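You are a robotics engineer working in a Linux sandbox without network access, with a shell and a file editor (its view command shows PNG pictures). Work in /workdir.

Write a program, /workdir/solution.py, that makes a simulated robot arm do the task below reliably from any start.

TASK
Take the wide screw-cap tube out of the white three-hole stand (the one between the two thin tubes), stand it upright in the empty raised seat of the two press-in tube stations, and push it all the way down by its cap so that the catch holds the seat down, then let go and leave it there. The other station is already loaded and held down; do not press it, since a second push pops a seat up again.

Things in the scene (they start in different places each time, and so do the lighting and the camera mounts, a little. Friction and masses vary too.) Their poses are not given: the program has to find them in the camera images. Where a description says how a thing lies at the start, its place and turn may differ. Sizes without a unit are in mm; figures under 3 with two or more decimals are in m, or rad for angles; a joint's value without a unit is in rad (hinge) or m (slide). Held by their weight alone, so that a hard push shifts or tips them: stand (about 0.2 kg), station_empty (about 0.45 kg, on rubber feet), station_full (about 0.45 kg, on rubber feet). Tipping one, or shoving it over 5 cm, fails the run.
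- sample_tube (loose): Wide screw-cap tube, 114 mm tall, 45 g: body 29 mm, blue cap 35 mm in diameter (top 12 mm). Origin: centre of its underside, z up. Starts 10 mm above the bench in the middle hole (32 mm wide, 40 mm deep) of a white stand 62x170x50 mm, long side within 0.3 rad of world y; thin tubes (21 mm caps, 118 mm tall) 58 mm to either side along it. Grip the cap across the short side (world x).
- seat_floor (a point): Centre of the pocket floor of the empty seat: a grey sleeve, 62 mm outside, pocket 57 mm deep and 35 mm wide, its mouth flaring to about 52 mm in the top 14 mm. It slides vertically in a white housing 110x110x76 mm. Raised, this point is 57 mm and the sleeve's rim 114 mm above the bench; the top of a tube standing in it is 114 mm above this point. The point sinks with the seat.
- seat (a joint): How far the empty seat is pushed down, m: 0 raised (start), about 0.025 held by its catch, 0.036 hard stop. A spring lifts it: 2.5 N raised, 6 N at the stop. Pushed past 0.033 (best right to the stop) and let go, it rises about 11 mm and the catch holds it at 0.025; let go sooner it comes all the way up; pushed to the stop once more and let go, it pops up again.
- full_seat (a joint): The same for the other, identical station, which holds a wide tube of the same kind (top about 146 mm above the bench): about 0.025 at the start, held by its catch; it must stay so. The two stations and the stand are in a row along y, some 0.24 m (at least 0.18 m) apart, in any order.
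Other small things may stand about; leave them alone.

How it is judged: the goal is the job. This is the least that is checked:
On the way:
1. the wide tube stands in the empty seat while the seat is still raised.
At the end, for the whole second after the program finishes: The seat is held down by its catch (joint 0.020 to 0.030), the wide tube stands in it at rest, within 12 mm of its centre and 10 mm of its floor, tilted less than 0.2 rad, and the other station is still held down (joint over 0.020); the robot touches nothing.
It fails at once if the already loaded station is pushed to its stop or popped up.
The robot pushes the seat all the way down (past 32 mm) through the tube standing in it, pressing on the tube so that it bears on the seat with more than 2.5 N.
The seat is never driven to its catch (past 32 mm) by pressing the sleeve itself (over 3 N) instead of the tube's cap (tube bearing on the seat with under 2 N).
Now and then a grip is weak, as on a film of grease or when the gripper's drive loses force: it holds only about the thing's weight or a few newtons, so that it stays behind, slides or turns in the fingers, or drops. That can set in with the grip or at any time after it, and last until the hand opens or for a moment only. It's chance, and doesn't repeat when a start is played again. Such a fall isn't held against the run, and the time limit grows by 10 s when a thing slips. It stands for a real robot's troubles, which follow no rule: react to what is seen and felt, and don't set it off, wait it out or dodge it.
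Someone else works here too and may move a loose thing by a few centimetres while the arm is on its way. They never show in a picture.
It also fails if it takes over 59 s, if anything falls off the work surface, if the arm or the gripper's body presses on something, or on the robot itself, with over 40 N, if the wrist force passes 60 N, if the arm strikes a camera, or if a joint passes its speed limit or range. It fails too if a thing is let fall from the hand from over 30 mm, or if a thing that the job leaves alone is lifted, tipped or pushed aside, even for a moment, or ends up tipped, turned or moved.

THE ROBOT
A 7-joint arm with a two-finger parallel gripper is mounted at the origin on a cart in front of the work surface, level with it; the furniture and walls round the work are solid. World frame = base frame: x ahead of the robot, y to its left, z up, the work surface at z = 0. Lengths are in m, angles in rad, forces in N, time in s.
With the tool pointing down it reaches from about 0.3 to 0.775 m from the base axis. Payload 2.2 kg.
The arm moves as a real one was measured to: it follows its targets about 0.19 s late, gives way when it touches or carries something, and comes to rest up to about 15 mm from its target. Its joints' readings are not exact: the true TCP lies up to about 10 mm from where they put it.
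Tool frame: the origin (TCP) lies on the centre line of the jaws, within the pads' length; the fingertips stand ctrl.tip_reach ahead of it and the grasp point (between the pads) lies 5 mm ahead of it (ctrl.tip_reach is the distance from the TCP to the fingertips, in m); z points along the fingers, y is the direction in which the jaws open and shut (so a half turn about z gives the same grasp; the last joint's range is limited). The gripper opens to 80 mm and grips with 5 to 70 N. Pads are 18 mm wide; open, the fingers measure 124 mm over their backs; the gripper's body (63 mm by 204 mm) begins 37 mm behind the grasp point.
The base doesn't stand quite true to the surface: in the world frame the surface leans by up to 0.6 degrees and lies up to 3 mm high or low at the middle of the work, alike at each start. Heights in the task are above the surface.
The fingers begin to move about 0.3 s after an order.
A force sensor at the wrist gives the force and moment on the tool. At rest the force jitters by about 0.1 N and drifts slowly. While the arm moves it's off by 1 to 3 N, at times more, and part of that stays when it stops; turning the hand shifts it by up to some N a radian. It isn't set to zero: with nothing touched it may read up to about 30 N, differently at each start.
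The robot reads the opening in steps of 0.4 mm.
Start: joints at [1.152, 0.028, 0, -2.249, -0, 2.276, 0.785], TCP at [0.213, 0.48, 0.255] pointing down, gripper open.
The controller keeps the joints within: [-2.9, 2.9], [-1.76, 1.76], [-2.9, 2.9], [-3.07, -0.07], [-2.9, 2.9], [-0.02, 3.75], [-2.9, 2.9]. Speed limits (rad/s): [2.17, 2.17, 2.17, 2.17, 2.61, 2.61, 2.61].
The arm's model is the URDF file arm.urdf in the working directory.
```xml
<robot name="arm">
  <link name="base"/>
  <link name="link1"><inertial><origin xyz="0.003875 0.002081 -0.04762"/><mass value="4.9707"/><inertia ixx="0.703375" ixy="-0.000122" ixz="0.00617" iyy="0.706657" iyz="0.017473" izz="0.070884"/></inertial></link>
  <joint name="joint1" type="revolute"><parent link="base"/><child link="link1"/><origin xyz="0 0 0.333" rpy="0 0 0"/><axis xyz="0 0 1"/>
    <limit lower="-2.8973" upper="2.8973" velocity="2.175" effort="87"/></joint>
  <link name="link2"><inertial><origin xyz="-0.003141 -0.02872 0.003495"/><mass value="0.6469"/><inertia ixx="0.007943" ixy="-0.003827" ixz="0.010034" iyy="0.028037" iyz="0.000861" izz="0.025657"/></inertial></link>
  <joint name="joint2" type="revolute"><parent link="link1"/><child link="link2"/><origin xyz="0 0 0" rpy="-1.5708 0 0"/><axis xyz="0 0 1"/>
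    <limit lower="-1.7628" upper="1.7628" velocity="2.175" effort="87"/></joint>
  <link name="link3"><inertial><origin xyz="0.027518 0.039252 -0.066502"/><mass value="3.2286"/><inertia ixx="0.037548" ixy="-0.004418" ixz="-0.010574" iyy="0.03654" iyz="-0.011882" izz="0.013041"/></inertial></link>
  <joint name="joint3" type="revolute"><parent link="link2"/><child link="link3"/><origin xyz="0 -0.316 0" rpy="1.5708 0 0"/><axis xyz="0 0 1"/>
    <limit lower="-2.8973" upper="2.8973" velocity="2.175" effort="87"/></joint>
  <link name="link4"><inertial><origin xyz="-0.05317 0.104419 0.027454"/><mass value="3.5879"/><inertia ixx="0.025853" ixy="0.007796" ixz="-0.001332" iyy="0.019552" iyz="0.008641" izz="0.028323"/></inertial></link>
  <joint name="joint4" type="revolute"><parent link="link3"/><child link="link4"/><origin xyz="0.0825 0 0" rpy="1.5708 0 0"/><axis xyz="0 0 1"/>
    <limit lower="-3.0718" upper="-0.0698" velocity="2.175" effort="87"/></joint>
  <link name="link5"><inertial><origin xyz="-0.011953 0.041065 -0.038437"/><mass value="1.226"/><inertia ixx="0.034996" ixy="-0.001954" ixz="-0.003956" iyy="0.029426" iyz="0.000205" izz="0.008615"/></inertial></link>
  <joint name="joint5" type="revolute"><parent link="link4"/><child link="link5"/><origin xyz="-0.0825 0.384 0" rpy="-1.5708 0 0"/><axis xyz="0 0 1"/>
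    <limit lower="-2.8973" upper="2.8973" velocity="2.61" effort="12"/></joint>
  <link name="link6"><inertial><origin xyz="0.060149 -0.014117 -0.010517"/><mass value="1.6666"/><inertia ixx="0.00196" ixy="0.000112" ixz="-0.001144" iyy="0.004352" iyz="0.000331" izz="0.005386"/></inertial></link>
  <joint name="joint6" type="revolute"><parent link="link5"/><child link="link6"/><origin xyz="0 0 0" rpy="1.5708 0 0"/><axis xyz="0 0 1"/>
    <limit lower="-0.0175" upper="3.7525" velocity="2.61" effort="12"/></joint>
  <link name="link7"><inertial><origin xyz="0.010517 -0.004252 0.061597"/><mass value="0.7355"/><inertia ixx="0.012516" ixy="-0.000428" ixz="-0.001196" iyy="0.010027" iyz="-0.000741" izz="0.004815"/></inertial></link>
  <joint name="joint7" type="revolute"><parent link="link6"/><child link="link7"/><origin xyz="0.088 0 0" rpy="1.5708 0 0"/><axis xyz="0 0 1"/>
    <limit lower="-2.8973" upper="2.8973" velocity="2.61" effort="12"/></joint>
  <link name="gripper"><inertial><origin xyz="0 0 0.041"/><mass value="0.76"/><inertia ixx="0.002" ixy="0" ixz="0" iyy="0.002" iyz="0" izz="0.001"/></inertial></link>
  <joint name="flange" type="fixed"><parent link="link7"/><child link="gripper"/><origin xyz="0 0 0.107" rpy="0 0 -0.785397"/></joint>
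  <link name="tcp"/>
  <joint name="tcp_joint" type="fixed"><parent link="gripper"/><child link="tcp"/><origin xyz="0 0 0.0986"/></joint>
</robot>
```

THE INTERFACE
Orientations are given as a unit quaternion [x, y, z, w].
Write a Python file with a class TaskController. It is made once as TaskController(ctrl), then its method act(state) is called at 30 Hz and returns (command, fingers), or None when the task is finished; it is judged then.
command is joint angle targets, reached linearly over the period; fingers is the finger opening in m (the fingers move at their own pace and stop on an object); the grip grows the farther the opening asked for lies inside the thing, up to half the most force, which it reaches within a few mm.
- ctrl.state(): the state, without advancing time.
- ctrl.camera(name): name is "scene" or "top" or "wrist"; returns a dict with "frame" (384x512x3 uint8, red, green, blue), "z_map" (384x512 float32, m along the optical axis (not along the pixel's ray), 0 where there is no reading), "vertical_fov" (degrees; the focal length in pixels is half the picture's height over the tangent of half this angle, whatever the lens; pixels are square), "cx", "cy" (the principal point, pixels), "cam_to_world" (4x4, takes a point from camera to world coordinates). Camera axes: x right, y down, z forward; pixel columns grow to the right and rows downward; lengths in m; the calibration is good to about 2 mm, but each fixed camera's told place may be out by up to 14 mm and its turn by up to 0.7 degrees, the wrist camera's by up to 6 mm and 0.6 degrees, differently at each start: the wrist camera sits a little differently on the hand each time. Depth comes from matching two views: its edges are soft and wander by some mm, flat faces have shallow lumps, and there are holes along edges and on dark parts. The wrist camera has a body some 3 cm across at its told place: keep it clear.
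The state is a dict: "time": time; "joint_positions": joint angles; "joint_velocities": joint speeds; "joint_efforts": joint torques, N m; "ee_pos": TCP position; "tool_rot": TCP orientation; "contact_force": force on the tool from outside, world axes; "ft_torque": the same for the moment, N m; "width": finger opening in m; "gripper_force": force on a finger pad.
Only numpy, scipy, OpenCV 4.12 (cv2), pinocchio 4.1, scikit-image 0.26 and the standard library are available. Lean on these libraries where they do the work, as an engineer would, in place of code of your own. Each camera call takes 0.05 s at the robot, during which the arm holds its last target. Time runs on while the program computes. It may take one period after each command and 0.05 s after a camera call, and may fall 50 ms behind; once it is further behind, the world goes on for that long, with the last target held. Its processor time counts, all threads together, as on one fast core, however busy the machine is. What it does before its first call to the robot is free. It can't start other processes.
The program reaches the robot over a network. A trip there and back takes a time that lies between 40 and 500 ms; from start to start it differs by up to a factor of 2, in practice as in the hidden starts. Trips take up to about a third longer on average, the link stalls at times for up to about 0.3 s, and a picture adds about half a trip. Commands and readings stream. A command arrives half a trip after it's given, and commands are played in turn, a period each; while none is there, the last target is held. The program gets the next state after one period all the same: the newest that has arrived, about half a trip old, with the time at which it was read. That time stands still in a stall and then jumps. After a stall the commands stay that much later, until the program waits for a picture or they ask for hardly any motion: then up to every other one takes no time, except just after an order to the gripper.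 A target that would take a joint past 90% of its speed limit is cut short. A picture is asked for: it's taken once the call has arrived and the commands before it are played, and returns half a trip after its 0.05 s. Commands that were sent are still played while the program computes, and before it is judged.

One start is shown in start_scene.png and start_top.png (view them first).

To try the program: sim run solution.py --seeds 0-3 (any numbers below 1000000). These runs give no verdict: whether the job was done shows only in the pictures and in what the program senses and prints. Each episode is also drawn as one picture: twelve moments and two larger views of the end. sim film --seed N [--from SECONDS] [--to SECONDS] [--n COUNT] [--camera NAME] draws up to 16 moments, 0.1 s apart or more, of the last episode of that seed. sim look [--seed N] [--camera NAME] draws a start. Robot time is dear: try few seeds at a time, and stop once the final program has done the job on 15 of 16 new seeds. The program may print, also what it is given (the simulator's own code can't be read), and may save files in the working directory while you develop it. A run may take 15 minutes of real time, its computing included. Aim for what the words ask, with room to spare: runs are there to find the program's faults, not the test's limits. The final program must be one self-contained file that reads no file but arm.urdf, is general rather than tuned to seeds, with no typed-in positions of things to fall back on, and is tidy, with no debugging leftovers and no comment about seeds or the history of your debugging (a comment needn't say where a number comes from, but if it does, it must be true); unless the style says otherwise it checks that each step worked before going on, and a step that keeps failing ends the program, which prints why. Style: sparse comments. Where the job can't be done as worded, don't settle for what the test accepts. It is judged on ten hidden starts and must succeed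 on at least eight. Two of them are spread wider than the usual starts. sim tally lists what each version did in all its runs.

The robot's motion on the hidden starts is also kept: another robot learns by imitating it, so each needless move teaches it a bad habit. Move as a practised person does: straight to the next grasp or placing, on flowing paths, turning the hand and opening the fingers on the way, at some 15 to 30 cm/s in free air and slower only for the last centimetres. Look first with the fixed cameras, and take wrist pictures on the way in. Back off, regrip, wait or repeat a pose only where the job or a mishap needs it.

View /workdir/start_scene.png

View /workdir/start_top.png

```bash
cd /workdir; ls -la; sim --help; sim run --help; sim look --help; sim film --help; nproc; which python python3; python3 -c "import matplotlib; print('mpl')"
```

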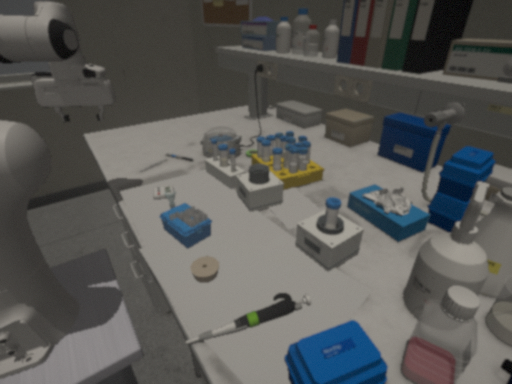

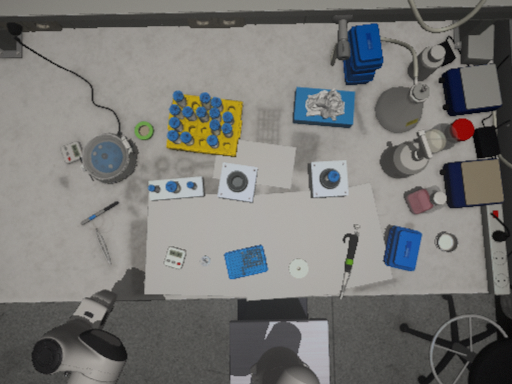

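```text
total 548
drwxr-xr-x  3 agent agent   4096 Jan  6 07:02 .
drwxr-xr-x 23 root  root    4096 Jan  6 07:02 ..
-rw-r--r--  1 agent agent   3571 Jan  1  1970 arm.urdf
drwxr-xr-x  2 agent agent   4096 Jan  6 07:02 pics
-rw-r--r--  1 agent agent 267578 Jan  1  1970 start_scene.png
-rw-r--r--  1 agent agent 273667 Jan  1  1970 start_top.png
usage: sim [-h] {run,look,film,tally} ...

positional arguments:
  {run,look,film,tally}

options:
  -h, --help            show this help message and exit
usage: sim run [-h] [--seeds SEEDS] [--film] program

positional arguments:
  program

options:
  -h, --help     show this help message and exit
  --seeds SEEDS
  --film
usage: sim look [-h] [--seed SEED] [--camera CAMERA]

options:
  -h, --help       show this help message and exit
  --seed SEED
  --camera CAMERA
usage: sim film [-h] [--seed SEED] [--from START] [--to STOP] [--n N]
                [--camera CAMERA]

options:
  -h, --help       show this help message and exit
  --seed SEED
  --from START
  --to STOP
  --n N
  --camera CAMERA
4
/bin/python
/bin/python3
Traceback (most recent call last):
  File "<string>", line 1, in <module>
    import matplotlib; print('mpl')
    ^^^^^^^^^^^^^^^^^
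ModuleNotFoundError: No module named 'matplotlib'
```

```bash
cd /workdir; for s in 1 2 3 4 5 6; do sim look --seed $s --camera top; done; sim look --seed 1 --camera wrist; ls pics; sim tally
```

```text
picture: /workdir/pics/look_1.png
picture: /workdir/pics/look_2.png
picture: /workdir/pics/look_3.png
picture: /workdir/pics/look_4.png
picture: /workdir/pics/look_5.png
picture: /workdir/pics/look_6.png
picture: /workdir/pics/look_7.png
look_1.png
look_2.png
look_3.png
look_4.png
look_5.png
look_6.png
look_7.png
no runs yet
```

```bash
cd /workdir; python3 -c "
import cv2,numpy as np
im=[cv2.imread(f'pics/look_{i}.png') for i in range(1,8)]
print([i.shape for i in im])
cv2.imwrite('m.png',np.vstack([np.hstack(im[:3]),np.hstack(im[3:6])]))"
```

View /workdir/m.png

View /workdir/pics/look_7.png

```text
[(384, 512, 3), (384, 512, 3), (384, 512, 3), (384, 512, 3), (384, 512, 3), (384, 512, 3), (384, 512, 3)]
```

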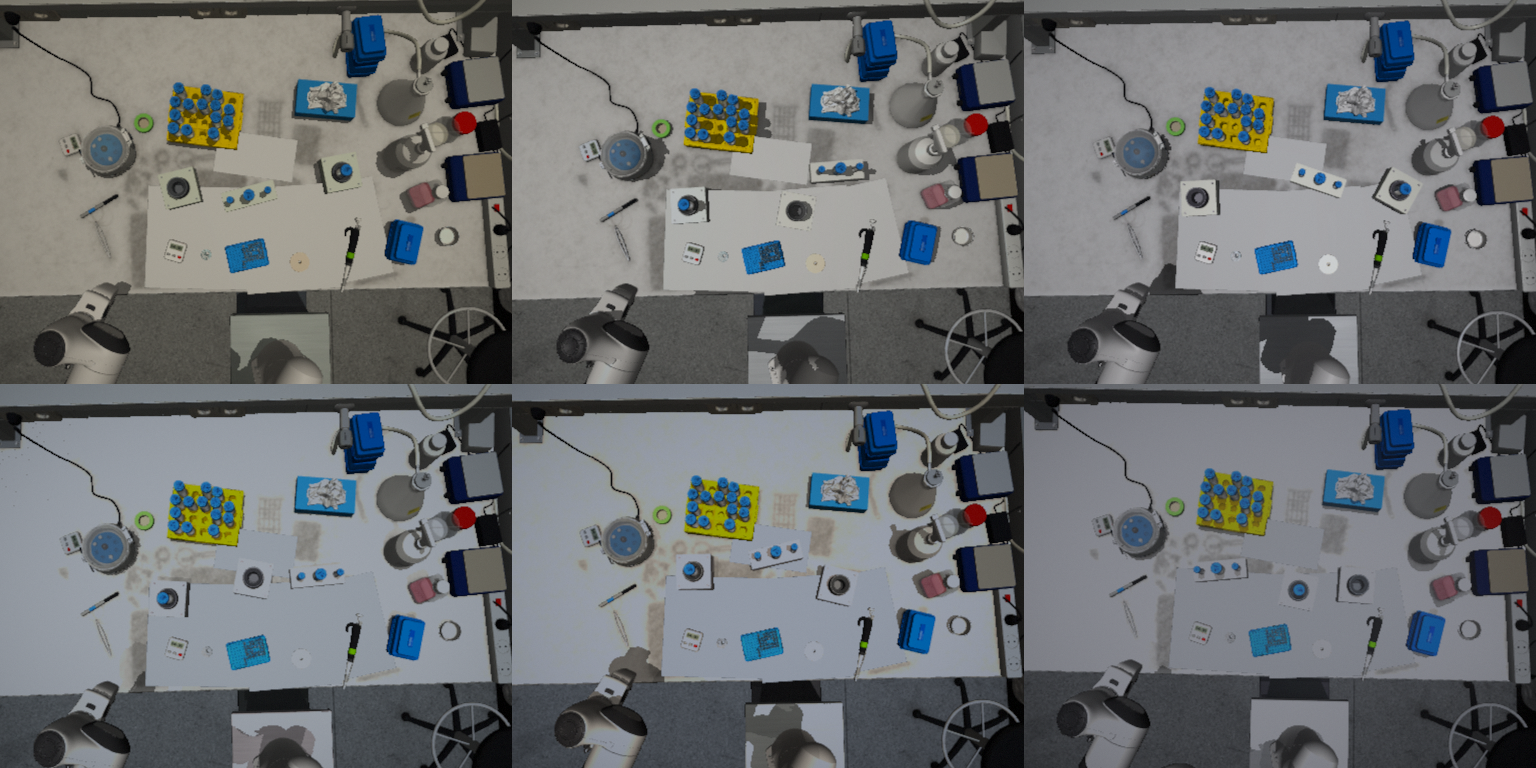

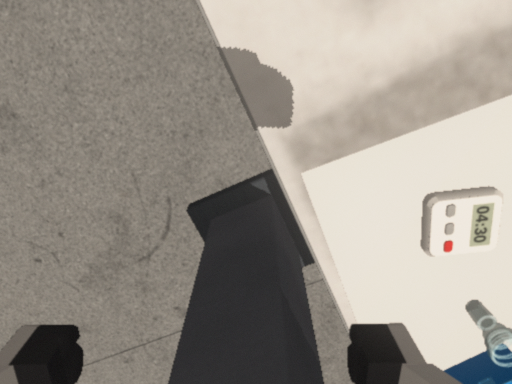

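```bash
cd /workdir; mkdir -p data; cat > cap.py <<'E'
import numpy as np, pickle, time, os
class TaskController:
    def __init__(s,ctrl):
        s.c=ctrl; print(ctrl.tip_reach, [a for a in dir(ctrl) if not a.startswith('_')])
        d={}
        st=ctrl.state(); print(st); d['state']=st
        for n in ['top','scene','wrist']:
            d[n]=ctrl.camera(n); print(n,ctrl.state()['time'],d[n]['vertical_fov'],d[n]['cx'],d[n]['cy'],d[n]['cam_to_world'].round(4))
        k=len(os.listdir('data'))
        pickle.dump(d,open(f'data/start{k}_{os.getpid()}.pkl','wb'))
    def act(s,st):
        return None
E
sim run cap.py --seeds 0-3; ls data
```

```text
seed 0: ran (1.79 s)
  peaks (forces smoothed over 0.04 s; joint_speed as a share of its limit): {'wrist_N': 0.03, 'joint_speed': 0.0}
  printed:
    0.0136 ['PlanningError', 'camera', 'state', 'tip_reach']
    {'time': 0.0, 'joint_positions': array([ 1.15188416e+00,  2.74116801e-02,  1.30672542e-04, -2.24960743e+00,
           -1.63819769e-07,  2.27624834e+00,  7.85430198e-01]), 'joint_velocities': array([-0.00097687, -0.00061101, -0.00091355, -0.0002891 ,  0.00036531,
            0.00157443,  0.00012255]), 'joint_efforts': array([ 7.51848125e-02, -2.92724170e+01,  1.30279793e-01,  2.08720030e+01,
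            4.66343692e-01,  2.28757377e+00,  2.74381541e-02]), 'ee_pos': array([0.21335369, 0.47932663, 0.25451745]), 'tool_rot': array([ 8.38652970e-01,  5.44665996e-01, -3.24138570e-04,  2.08467173e-04]), 'contact_force': array([  9.45424063,  18.53179834, -31.06377358]), 'ft_torque': array([ 0.43710242, -0.57884847, -0.21591057]), 'gripper_force': 0.0, 'width': 0.08058599999999999}
    top 0.125 48.77029097516065 259.9840760011528 191.8350309473299 [[-0.003  -0.997   0.0767  0.4724]
     [-1.      0.0032  0.0024  0.0761]
     [-0.0026 -0.0767 -0.9971  1.3845]
     [ 0.      0.      0.      1.    ]]
    scene 0.2667 66.15210785279493 258.7337801189934 191.2596820084217 [[ 0.8193 -0.2997  0.4888  0.1354]
     [-0.5724 -0.3798  0.7267 -0.5628]
     [-0.0321 -0.8752 -0.4827  0.4796]
     [ 0.      0.      0.      1.    ]]
    wrist 0.4583 53.37345517849732 248.85567060466053 197.12304443684405 [[ 0.9135 -0.3789 -0.148   0.2513]
     [-0.4068 -0.8499 -0.3348  0.5499]
     [ 0.0011  0.3661 -0.9306  0.332 ]
     [ 0.      0.      0.      1.    ]]
seed 1: ran (1.77 s)
  peaks (forces smoothed over 0.04 s; joint_speed as a share of its limit): {'wrist_N': 0.03, 'joint_speed': 0.0}
  printed:
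    0.0136 ['PlanningError', 'camera', 'state', 'tip_reach']
    {'time': 0.0, 'joint_positions': array([ 1.15190348e+00,  2.74293871e-02,  1.03727257e-04, -2.24962666e+00,
            5.29421319e-06,  2.27629945e+00,  7.85392008e-01]), 'joint_velocities': array([-0.00084405, -0.0002737 ,  0.00081928,  0.00049663,  0.00047932,
            0.00088501,  0.00038276]), 'joint_efforts': array([ 7.80301298e-02, -2.92512451e+01,  1.40457880e-01,  2.08972058e+01,
            4.85203318e-01,  2.29570525e+00,  2.71066597e-02]), 'ee_pos': array([0.21335754, 0.47932665, 0.25450431]), 'tool_rot': array([ 8.38645610e-01,  5.44677334e-01, -3.19133589e-04,  2.03168806e-04]), 'contact_force': array([  2.85935723, -17.40969585,  -8.00327437]), 'ft_torque': array([-0.18897044,  0.05608931, -0.22024955]), 'gripper_force': 0.0, 'width': 0.08058599999999999}
    top 0.125 48.77029097516065 259.9840760011528 191.8350309473299 [[-0.019  -0.9984  0.0529  0.4624]
     [-0.9998  0.0192  0.0023  0.0685]
     [-0.0033 -0.0528 -0.9986  1.3736]
     [ 0.      0.      0.      1.    ]]
    scene 0.2833 66.15210785279493 258.7337801189934 191.2596820084217 [[ 0.8203 -0.2762  0.5008  0.1551]
     [-0.5719 -0.3938  0.7196 -0.5421]
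     [-0.0015 -0.8767 -0.481   0.4748]
     [ 0.      0.      0.      1.    ]]
    wrist 0.4333 53.37345517849732 248.85567060466053 197.12304443684405 [[ 0.9135 -0.3789 -0.148   0.2513]
     [-0.4068 -0.8499 -0.3348  0.5499]
     [ 0.0011  0.3661 -0.9306  0.3321]
     [ 0.      0.      0.      1.    ]]
seed 2: ran (2.11 s)
  peaks (forces smoothed over 0.04 s; joint_speed as a share of its limit): {'wrist_N': 0.03, 'joint_speed': 0.0}
  printed:
    0.0136 ['PlanningError', 'camera', 'state', 'tip_reach']
    {'time': 0.0, 'joint_positions': array([ 1.15192948e+00,  2.74300485e-02,  1.16153942e-04, -2.24960923e+00,
           -1.57269098e-05,  2.27631495e+00,  7.85404884e-01]), 'joint_velocities': array([ 4.97561430e-04,  8.86780835e-05,  3.82944232e-04, -9.51244723e-04,
            3.67196107e-04,  4.21583305e-04,  1.02005268e-04]), 'joint_efforts': array([ 7.48028640e-02, -2.92706785e+01,  1.08814857e-01,  2.08717721e+01,
            4.72143950e-01,  2.28901068e+00,  4.53743730e-03]), 'ee_pos': array([0.21334506, 0.47934311, 0.25451289]), 'tool_rot': array([ 8.38634942e-01,  5.44693769e-01, -3.01332822e-04,  2.00953550e-04]), 'contact_force': array([ -0.70364392,  -6.84564863, -26.58964087]), 'ft_torque': array([ 0.25899548,  0.36038659, -0.10208246]), 'gripper_force': 0.0, 'width': 0.08058599999999999}
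    top 0.2417 48.77029097516065 259.9840760011528 191.8350309473299 [[-0.0306 -0.9965  0.0781  0.4555]
     [-0.9995  0.0314  0.0084  0.057 ]
     [-0.0108 -0.0778 -0.9969  1.4114]
     [ 0.      0.      0.      1.    ]]
    scene 0.4667 66.15210785279493 258.7337801189934 191.2596820084217 [[ 0.8243 -0.2754  0.4947  0.1282]
     [-0.5662 -0.4049  0.718  -0.5567]
     [ 0.0026 -0.8719 -0.4897  0.4803]
     [ 0.      0.      0.      1.    ]]
    wrist 0.7417 53.37345517849732 248.85567060466053 197.12304443684405 [[ 0.9135 -0.3789 -0.148   0.2513]
     [-0.4068 -0.8499 -0.3348  0.5499]
     [ 0.0011  0.3661 -0.9306  0.3321]
     [ 0.      0.      0.      1.    ]]
seed 3: ran (1.77 s)
  peaks (forces smoothed over 0.04 s; joint_speed as a share of its limit): {'wrist_N': 0.03, 'joint_speed': 0.0}
  printed:
    0.0136 ['PlanningError', 'camera', 'state', 'tip_reach']
    {'time': 0.0, 'joint_positions': array([ 1.15191075e+00,  2.74265720e-02,  9.68559317e-05, -2.24961143e+00,
            3.12986480e-05,  2.27628927e+00,  7.85410977e-01]), 'joint_velocities': array([ 2.34672308e-05,  2.67932116e-04, -3.40591090e-04, -7.39775427e-04,
           -7.28332854e-05, -3.57027422e-04, -1.64375755e-05]), 'joint_efforts': array([  0.09629782, -29.2616374 ,   0.11986845,  20.85243683,
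             0.47159352,   2.30129936,   0.03152532]), 'ee_pos': array([0.21335667, 0.47933152, 0.2545115 ]), 'tool_rot': array([ 8.38655263e-01,  5.44662474e-01, -3.21170291e-04,  1.92809240e-04]), 'contact_force': array([ 8.6689129 , -0.18767867,  0.51107203]), 'ft_torque': array([-0.00347737, -0.12068597, -0.06689699]), 'gripper_force': 0.0, 'width': 0.08058599999999999}
    top 0.125 48.77029097516065 259.9840760011528 191.8350309473299 [[-0.0122 -0.9981  0.0604  0.4698]
     [-0.9999  0.0123  0.0016  0.0571]
     [-0.0024 -0.0604 -0.9982  1.4047]
     [ 0.      0.      0.      1.    ]]
    scene 0.2833 66.15210785279493 258.7337801189934 191.2596820084217 [[ 0.8432 -0.239   0.4815  0.1403]
     [-0.5368 -0.4217  0.7307 -0.5432]
     [ 0.0285 -0.8747 -0.4839  0.4852]
     [ 0.      0.      0.      1.    ]]
    wrist 0.4333 53.37345517849732 248.85567060466053 197.12304443684405 [[ 0.9135 -0.3789 -0.148   0.2513]
     [-0.4068 -0.8499 -0.3348  0.5499]
     [ 0.0011  0.3661 -0.9306  0.3321]
     [ 0.      0.      0.      1.    ]]
4 run
start0_1030.pkl
start1_1036.pkl
start2_1033.pkl
start3_1032.pkl
```

```bash
cd /workdir; cat > viz.py <<'E'
import numpy as np, cv2, pickle, glob
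from scipy.spatial.transform import Rotation as Rot
def cloud(p):
    z=p['z_map'];h,w=z.shape;f=h/2/np.tan(np.radians(p['vertical_fov'])/2)
    v,u=np.mgrid[:h,:w]
    P=np.stack([(u-p['cx'])/f*z,(v-p['cy'])/f*z,z],-1)
    T=p['cam_to_world'];return P@T[:3,:3].T+T[:3,3]
def hm(p,lo=-0.01,hi=0.16):
    W=cloud(p);c=cv2.applyColorMap(np.clip((W[...,2]-lo)/(hi-lo)*255,0,255).astype('u1'),cv2.COLORMAP_TURBO);c[p['z_map']==0]=0;return c
E
python3 -c "
from viz import *
rows=[]
for f in sorted(glob.glob('data/start*')):
    d=pickle.load(open(f,'rb'));p=d['top']
    a=p['frame'][70:290,110:400,::-1];b=hm(p)[70:290,110:400]
    rows.append(cv2.resize(np.hstack([a,b]),None,fx=3,fy=3,interpolation=cv2.INTER_NEAREST))
    st=d['state'];T=np.eye(4);T[:3,:3]=Rot.from_quat(st['tool_rot']).as_matrix();T[:3,3]=st['ee_pos']
    print((np.linalg.inv(T)@d['wrist']['cam_to_world']).round(4))
cv2.imwrite('m.png',np.vstack(rows[:2]))
cv2.imwrite('m2.png',cv2.resize(np.vstack([np.hstack([d[n]['frame'][...,::-1],hm(d[n],hi=0.3)]) for n in ['scene','wrist']]),None,fx=1.5,fy=1.5))
print(d['wrist']['z_map'][330:384:6,20:90:8])
"
```

View /workdir/m.png

View /workdir/m2.png

```text
[[-2.000e-04 -9.309e-01 -3.654e-01  7.990e-02]
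 [ 1.000e+00 -5.000e-04  9.000e-04  6.000e-03]
 [-1.100e-03 -3.654e-01  9.309e-01 -7.760e-02]
 [ 0.000e+00  0.000e+00  0.000e+00  1.000e+00]]
[[-1.000e-04 -9.309e-01 -3.654e-01  7.990e-02]
 [ 1.000e+00 -5.000e-04  1.000e-03  6.000e-03]
 [-1.100e-03 -3.654e-01  9.309e-01 -7.760e-02]
 [ 0.000e+00  0.000e+00  0.000e+00  1.000e+00]]
[[-2.000e-04 -9.308e-01 -3.654e-01  7.980e-02]
 [ 1.000e+00 -6.000e-04  9.000e-04  6.000e-03]
 [-1.000e-03 -3.654e-01  9.308e-01 -7.760e-02]
 [ 0.000e+00  0.000e+00  0.000e+00  1.000e+00]]
[[-1.000e-04 -9.309e-01 -3.654e-01  7.990e-02]
 [ 1.000e+00 -5.000e-04  9.000e-04  6.000e-03]
 [-1.100e-03 -3.654e-01  9.309e-01 -7.760e-02]
 [ 0.000e+00  0.000e+00  0.000e+00  1.000e+00]]
[[1.5675485  1.565122   1.5576547  0.21859968 0.25516552 0.12991998
  0.         0.15517622 0.14560062]
 [1.5779215  1.5742431  0.         0.10640524 0.10523123 0.10538254
  0.10478125 0.10693062 0.        ]
 [1.5909618  1.5913897  0.10383295 0.10282494 0.10335483 0.10158896
  0.10393514 0.10420255 0.        ]
 [1.6001486  0.         0.10115945 0.10080726 0.1003722  0.10112992
  0.10075922 0.10202935 0.        ]
 [0.         0.0994724  0.10000998 0.0995717  0.09962557 0.09945571
  0.09950545 0.09751468 0.10484243]
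 [0.10982056 0.09787682 0.09709679 0.09699649 0.09693486 0.09704544
  0.09751201 0.09832851 0.10572789]
 [0.09507874 0.0954059  0.09604588 0.09608594 0.0945283  0.09546475
  0.09597972 0.09796362 0.        ]
 [0.09435453 0.09355503 0.09396454 0.09368318 0.0944304  0.09373416
  0.09442839 0.09731288 0.        ]
 [0.0918977  0.09160244 0.09444104 0.09358596 0.0948452  0.0945419
  0.09451777 0.09845848 0.10346015]]
```

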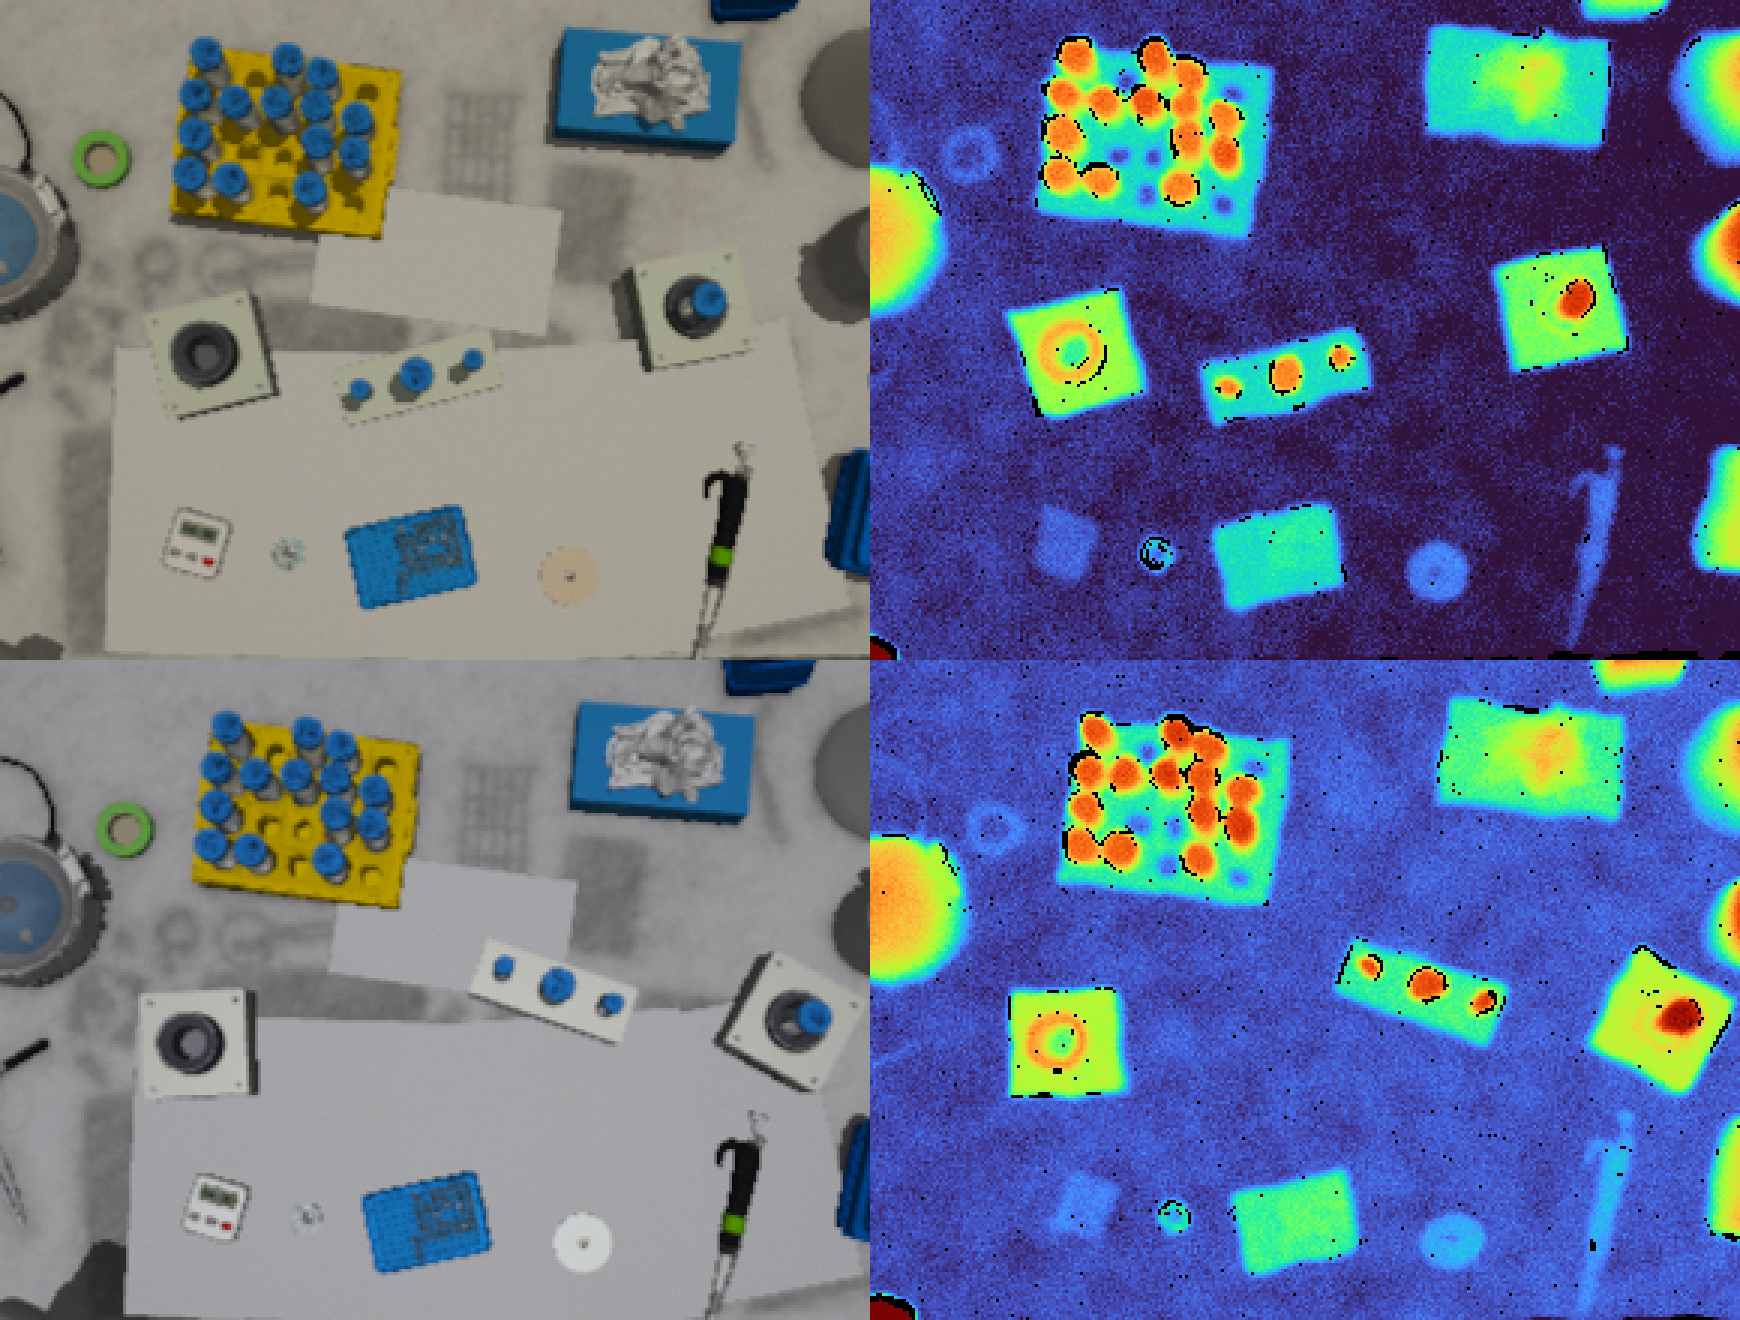

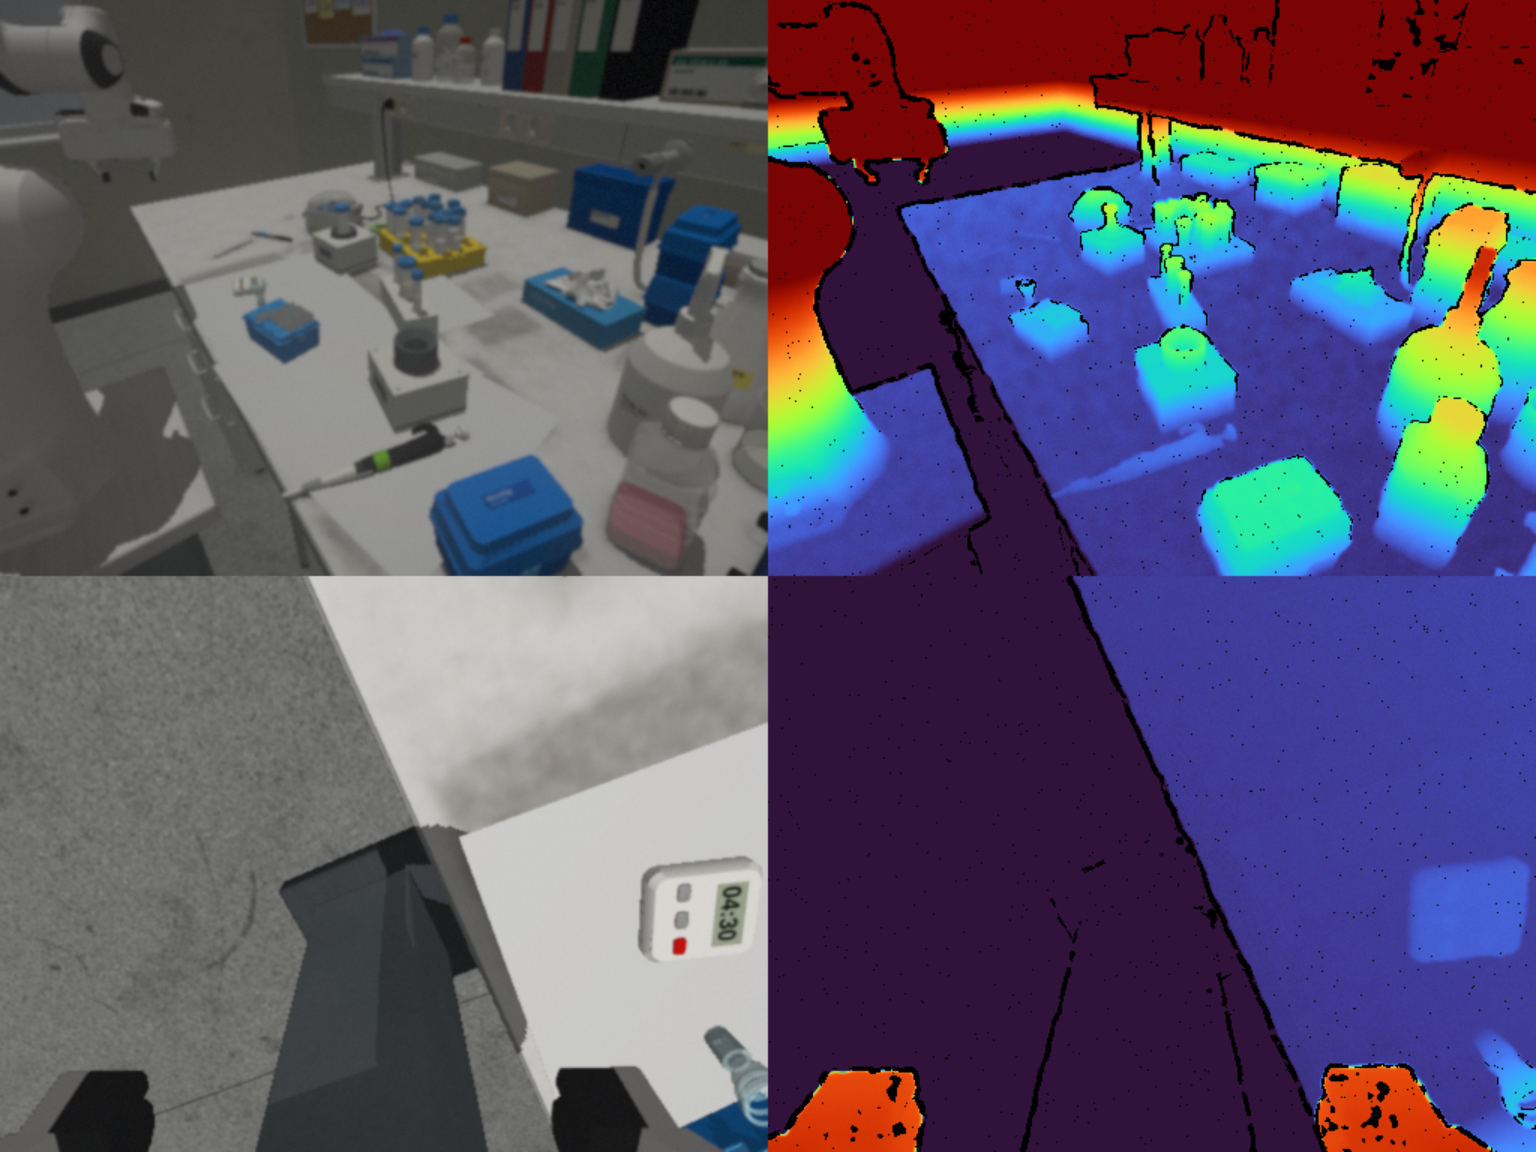

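```bash
cd /workdir; cat > base.py <<'E'
import cv2
import numpy as np
import pinocchio as pin
from scipy import ndimage, optimize
from scipy.spatial.transform import Rotation, Slerp

cv2.setNumThreads(1)
DT = 1 / 30
CELL = 0.003
MAP_LO = np.array([0.15, -0.65])
MAP_SHAPE = (250, 434)

class View:
    def __init__(self, pic, pose=None):
        self.rgb, self.depth = pic["frame"], pic["z_map"]
        self.pose = pic["cam_to_world"] if pose is None else pose
        rows, cols = self.depth.shape
        self.f = rows / 2 / np.tan(np.radians(pic["vertical_fov"]) / 2)
        self.c = np.array([pic["cx"], pic["cy"]])
        u, v = np.meshgrid((np.arange(cols) - self.c[0]) / self.f, (np.arange(rows) - self.c[1]) / self.f)
        self.rays = (np.dstack([u, v, np.ones_like(u)]) @ self.pose[:3, :3].T).astype(np.float32)
        self.eye = self.pose[:3, 3]
        self.xyz = self.rays * self.depth[..., None] + self.eye.astype(np.float32)
        self.valid = self.depth > 0
        self.hsv = cv2.cvtColor(self.rgb, cv2.COLOR_RGB2HSV)
        self.blue = cv2.inRange(self.hsv, (95, 110, 25), (120, 255, 255)) > 0

class BenchMap:
    def __init__(self, view):
        cell = np.round((view.xyz[..., :2] - MAP_LO) / CELL).astype(int)
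        ok = view.valid & (cell >= 0).all(-1) & (cell < MAP_SHAPE).all(-1)
        pts, cell = view.xyz[ok], cell[ok]
        A = np.c_[pts[:, :2], np.ones(len(pts))]
        self.plane = np.zeros(3)
        for band in (0.03, 0.012, 0.006):
            near = np.abs(pts[::9, 2] - A[::9] @ self.plane) < band
            self.plane = np.linalg.lstsq(A[::9][near], pts[::9, 2][near], rcond=None)[0]
        h = pts[:, 2] - A @ self.plane
        order = np.argsort(h)
        top = np.full(MAP_SHAPE, -1)
        top[cell[order, 0], cell[order, 1]] = order
        top = top[tuple(ndimage.distance_transform_edt(top < 0, return_distances=False, return_indices=True))]
        self.height = cv2.medianBlur(h[top].astype(np.float32), 3)
        self.blue = view.blue[ok][top]
        self.hsv = view.hsv[ok][top]

    def sample(self, layer, xy):
        cell = np.clip(np.round((xy - MAP_LO) / CELL).astype(int), 0, np.array(MAP_SHAPE) - 1)
        return layer[cell[..., 0], cell[..., 1]]

    def share(self, mask, r_in, r_out):
        n = int(r_out / CELL)
        r = np.hypot(*np.mgrid[-n:n + 1, -n:n + 1]) * CELL
        ring = ((r >= r_in) & (r <= r_out)).astype(np.float32)
        return cv2.filter2D(mask.astype(np.float32), -1, ring / ring.sum())

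    def find_seat(self):
        h = self.height
        pale = self.hsv[..., 1] < 90
        score = (self.share(pale & (np.abs(h - 0.076) < 0.012), 0.039, 0.051)
                 * self.share(pale & (np.abs(h - 0.108) < 0.016), 0.021, 0.030)
                 * self.share(pale & (h < 0.10), 0, 0.012))
        score = cv2.GaussianBlur(score, (0, 0), 1)
        best = np.unravel_index(score.argmax(), MAP_SHAPE)
        return MAP_LO + CELL * np.array(best), score.max()

    def find_stand(self):
        h = self.height
        caps = self.blue & (h > 0.085) & (h < 0.14)
        deck = (self.hsv[..., 1] < 90) & (np.abs(h - 0.05) < 0.014)
        _, _, stats, centres = cv2.connectedComponentsWithStats(caps.astype(np.uint8))
        along = np.linspace(-0.078, 0.078, 27)
        edge = np.array([(x, y) for x in (-0.023, 0.023) for y in along])
        around = edge * (1.9, 1)
        thin = np.array([(x, y + s) for s in (-0.058, 0.058) for x in (-0.005, 0, 0.005) for y in (-0.005, 0, 0.005)])
        turns = np.linspace(-0.8, 0.8, 81)
        spin = np.array([[np.cos(turns), np.sin(turns)], [-np.sin(turns), np.cos(turns)]]).transpose(2, 0, 1)
        best = (None, None, 0)
        for area, centre in zip(stats[1:, 4] * CELL ** 2, centres[1:]):
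            if 5e-4 < area < 16e-4:
                xy = MAP_LO + CELL * centre[::-1]
                score = (self.sample(deck, xy + edge @ spin).mean(1) * self.sample(h < 0.035, xy + around @ spin).mean(1)
                         * self.sample(caps, xy + thin @ spin).mean(1))
                if score.max() > best[2]:
                    best = (xy, np.average(turns, weights=score ** 4), score.max())
        return best

class Arm:
    def __init__(self):
        self.model = pin.buildModelFromUrdf("arm.urdf")
        self.data = self.model.createData()
        self.tcp = self.model.getFrameId("tcp")
    def fk(self, q):
        pin.framesForwardKinematics(self.model, self.data, q)
        T = self.data.oMf[self.tcp]
        return T.translation.copy(), T.rotation.copy()
    def jac(self,q):
        return pin.computeFrameJacobian(self.model, self.data, q, self.tcp, pin.LOCAL_WORLD_ALIGNED)
    def ik(self, p, R, q, steps=4):
        q = q.copy()
        for _ in range(steps):
            p0, R0 = self.fk(q)
            e = np.r_[p - p0, pin.log3(R @ R0.T)]
            J = self.jac(q)
            Ji = J.T @ np.linalg.inv(J @ J.T + 1e-5 * np.eye(6))
            q += Ji @ e + (np.eye(7) - Ji @ J) @ np.array([0,0,-0.05*q[2],0,0,0,0])
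        return q
def down(yaw):
    c, s = np.cos(yaw), np.sin(yaw)
    return np.array([[c, s, 0], [s, -c, 0], [0, 0, -1.0]])
E
python3 -c "
from base import *
import pickle,glob,time
for f in sorted(glob.glob('data/start*')):
    d=pickle.load(open(f,'rb'));t=time.process_time()
    m=BenchMap(View(d['top']));print(m.plane,m.find_seat(),m.find_stand(),time.process_time()-t)
"
cat base.py > exp1.py; cat >> exp1.py <<'E'
import pickle,os
class TaskController:
    def __init__(s,ctrl):
        s.c=ctrl;s.arm=Arm();s.log=[];s.pics=[];s.g=s.run();s.w=0.08
    def act(s,st):
        s.st=st
        r=next(s.g,None)
        if r is None:
            pickle.dump((s.log,s.pics),open(f'data/exp1_{s.tag}.pkl','wb'));return None
        s.log.append((st,s.q.copy(),s.w));return s.q,s.w
    def move(s,p,yaw,T):
        p0,y0=s.p.copy(),s.yaw
        n=int(T*30)
        for i in range(1,n+1):
            u=i/n;u=u*u*(3-2*u)
            s.p=p0+u*(np.array(p)-p0);s.yaw=y0+u*(yaw-y0)
            s.q=s.arm.ik(s.p,down(s.yaw),s.q);yield 1
    def wait(s,T):
        for i in range(int(T*30)): yield 1
    def pic(s,n='wrist'):
        s.pics.append((n,len(s.log),s.c.camera(n),s.c.state()))
    def run(s):
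        s.q=s.st['joint_positions'].copy();s.p,R=s.arm.fk(s.q);s.yaw=np.arctan2(R[1,0],R[0,0])
        s.pic('top');m=BenchMap(View(s.pics[0][2]));s.pic()
        seat,a=m.find_seat();t,turn,b=m.find_stand();print(seat,a,t,turn,b);s.tag=int(t[0]*1e4)
        y=np.pi/2+turn
        yield from s.move([*t,0.25],y,2.2);s.pic()
        yield from s.wait(1);s.pic();s.w=0.06
        yield from s.move([*t,0.18],y,0.8);s.pic()
        yield from s.wait(1);s.pic()
        for d in [(.002,0,0),(.002,0,0),(.002,0,0),(-.002,0,0),(-.002,0,0),(-.002,0,0),(-.002,0,0),(-.002,0,0),(0,.004,0),(0,.004,0),(0,-.004,0),(0,-.004,0),(0,-.004,0)]:
            yield from s.move(s.p+d,y,0.1);yield from s.wait(0.6)
        yield from s.move([*t,0.27],y,0.8);s.w=0.035
        yield from s.move([*seat,0.27],y,1.8);s.pic()
        yield from s.wait(1);s.pic();s.w=0.008
        yield from s.move([*seat,0.2],y,0.8)
        yield from s.wait(1);s.pic()
E
sim run exp1.py --seeds 4-6
```

```text
[ 0.001886    0.01240962 -0.00754291] (array([0.552, 0.325]), np.float32(0.90046895)) (array([0.52378788, 0.10818182]), np.float64(0.2289669019634286), np.float64(0.8724279835390947)) 0.05515171099999994
[ 0.00140875 -0.00479777  0.00511346] (array([0.537, 0.331]), np.float32(0.87533826)) (array([ 0.59178378, -0.05008108]), np.float64(-0.3291497239787967), np.float64(0.8395061728395061)) 0.04296770700000008
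[0.00834183 0.00736386 0.00379763] (array([ 0.501, -0.005]), np.float32(0.83660156)) (array([ 0.62710227, -0.14511364]), np.float64(0.035051121455598785), np.float64(0.8744855967078189)) 0.041467421999999976
[0.00161552 0.00461322 0.01060344] (array([ 0.453, -0.158]), np.float32(0.80990314)) (array([0.58102174, 0.03263043]), np.float64(-0.3242774865913463), np.float64(0.8569958847736625)) 0.04187471899999995
seed 4: ran (22.78 s, 0.05 s of it while the program computed)
  peaks (forces smoothed over 0.04 s; joint_speed as a share of its limit): {'wrist_N': 1.43, 'joint_speed': 0.54}
  printed:
    [0.567 0.082] 0.8214941 [ 0.56812174 -0.12252174] 0.054285080611492294 0.9259259259259259
seed 5: ran (23.02 s)
  peaks (forces smoothed over 0.04 s; joint_speed as a share of its limit): {'wrist_N': 1.14, 'joint_speed': 0.47}
  printed:
    [ 0.525 -0.143] 0.87264264 [0.63398182 0.05003636] 0.19500115065226079 0.8919753086419753
seed 6: ran (23.02 s)
  peaks (forces smoothed over 0.04 s; joint_speed as a share of its limit): {'wrist_N': 2.44, 'joint_speed': 0.34}
  printed:
    [ 0.525 -0.176] 0.883831 [0.56537931 0.26637931] 0.11108318732435349 0.9444444444444444
seed 4 drawn, picture: /workdir/pics/film_7_4.png
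seed 5 drawn, picture: /workdir/pics/film_7_5.png
seed 6 drawn, picture: /workdir/pics/film_7_6.png
3 run
```

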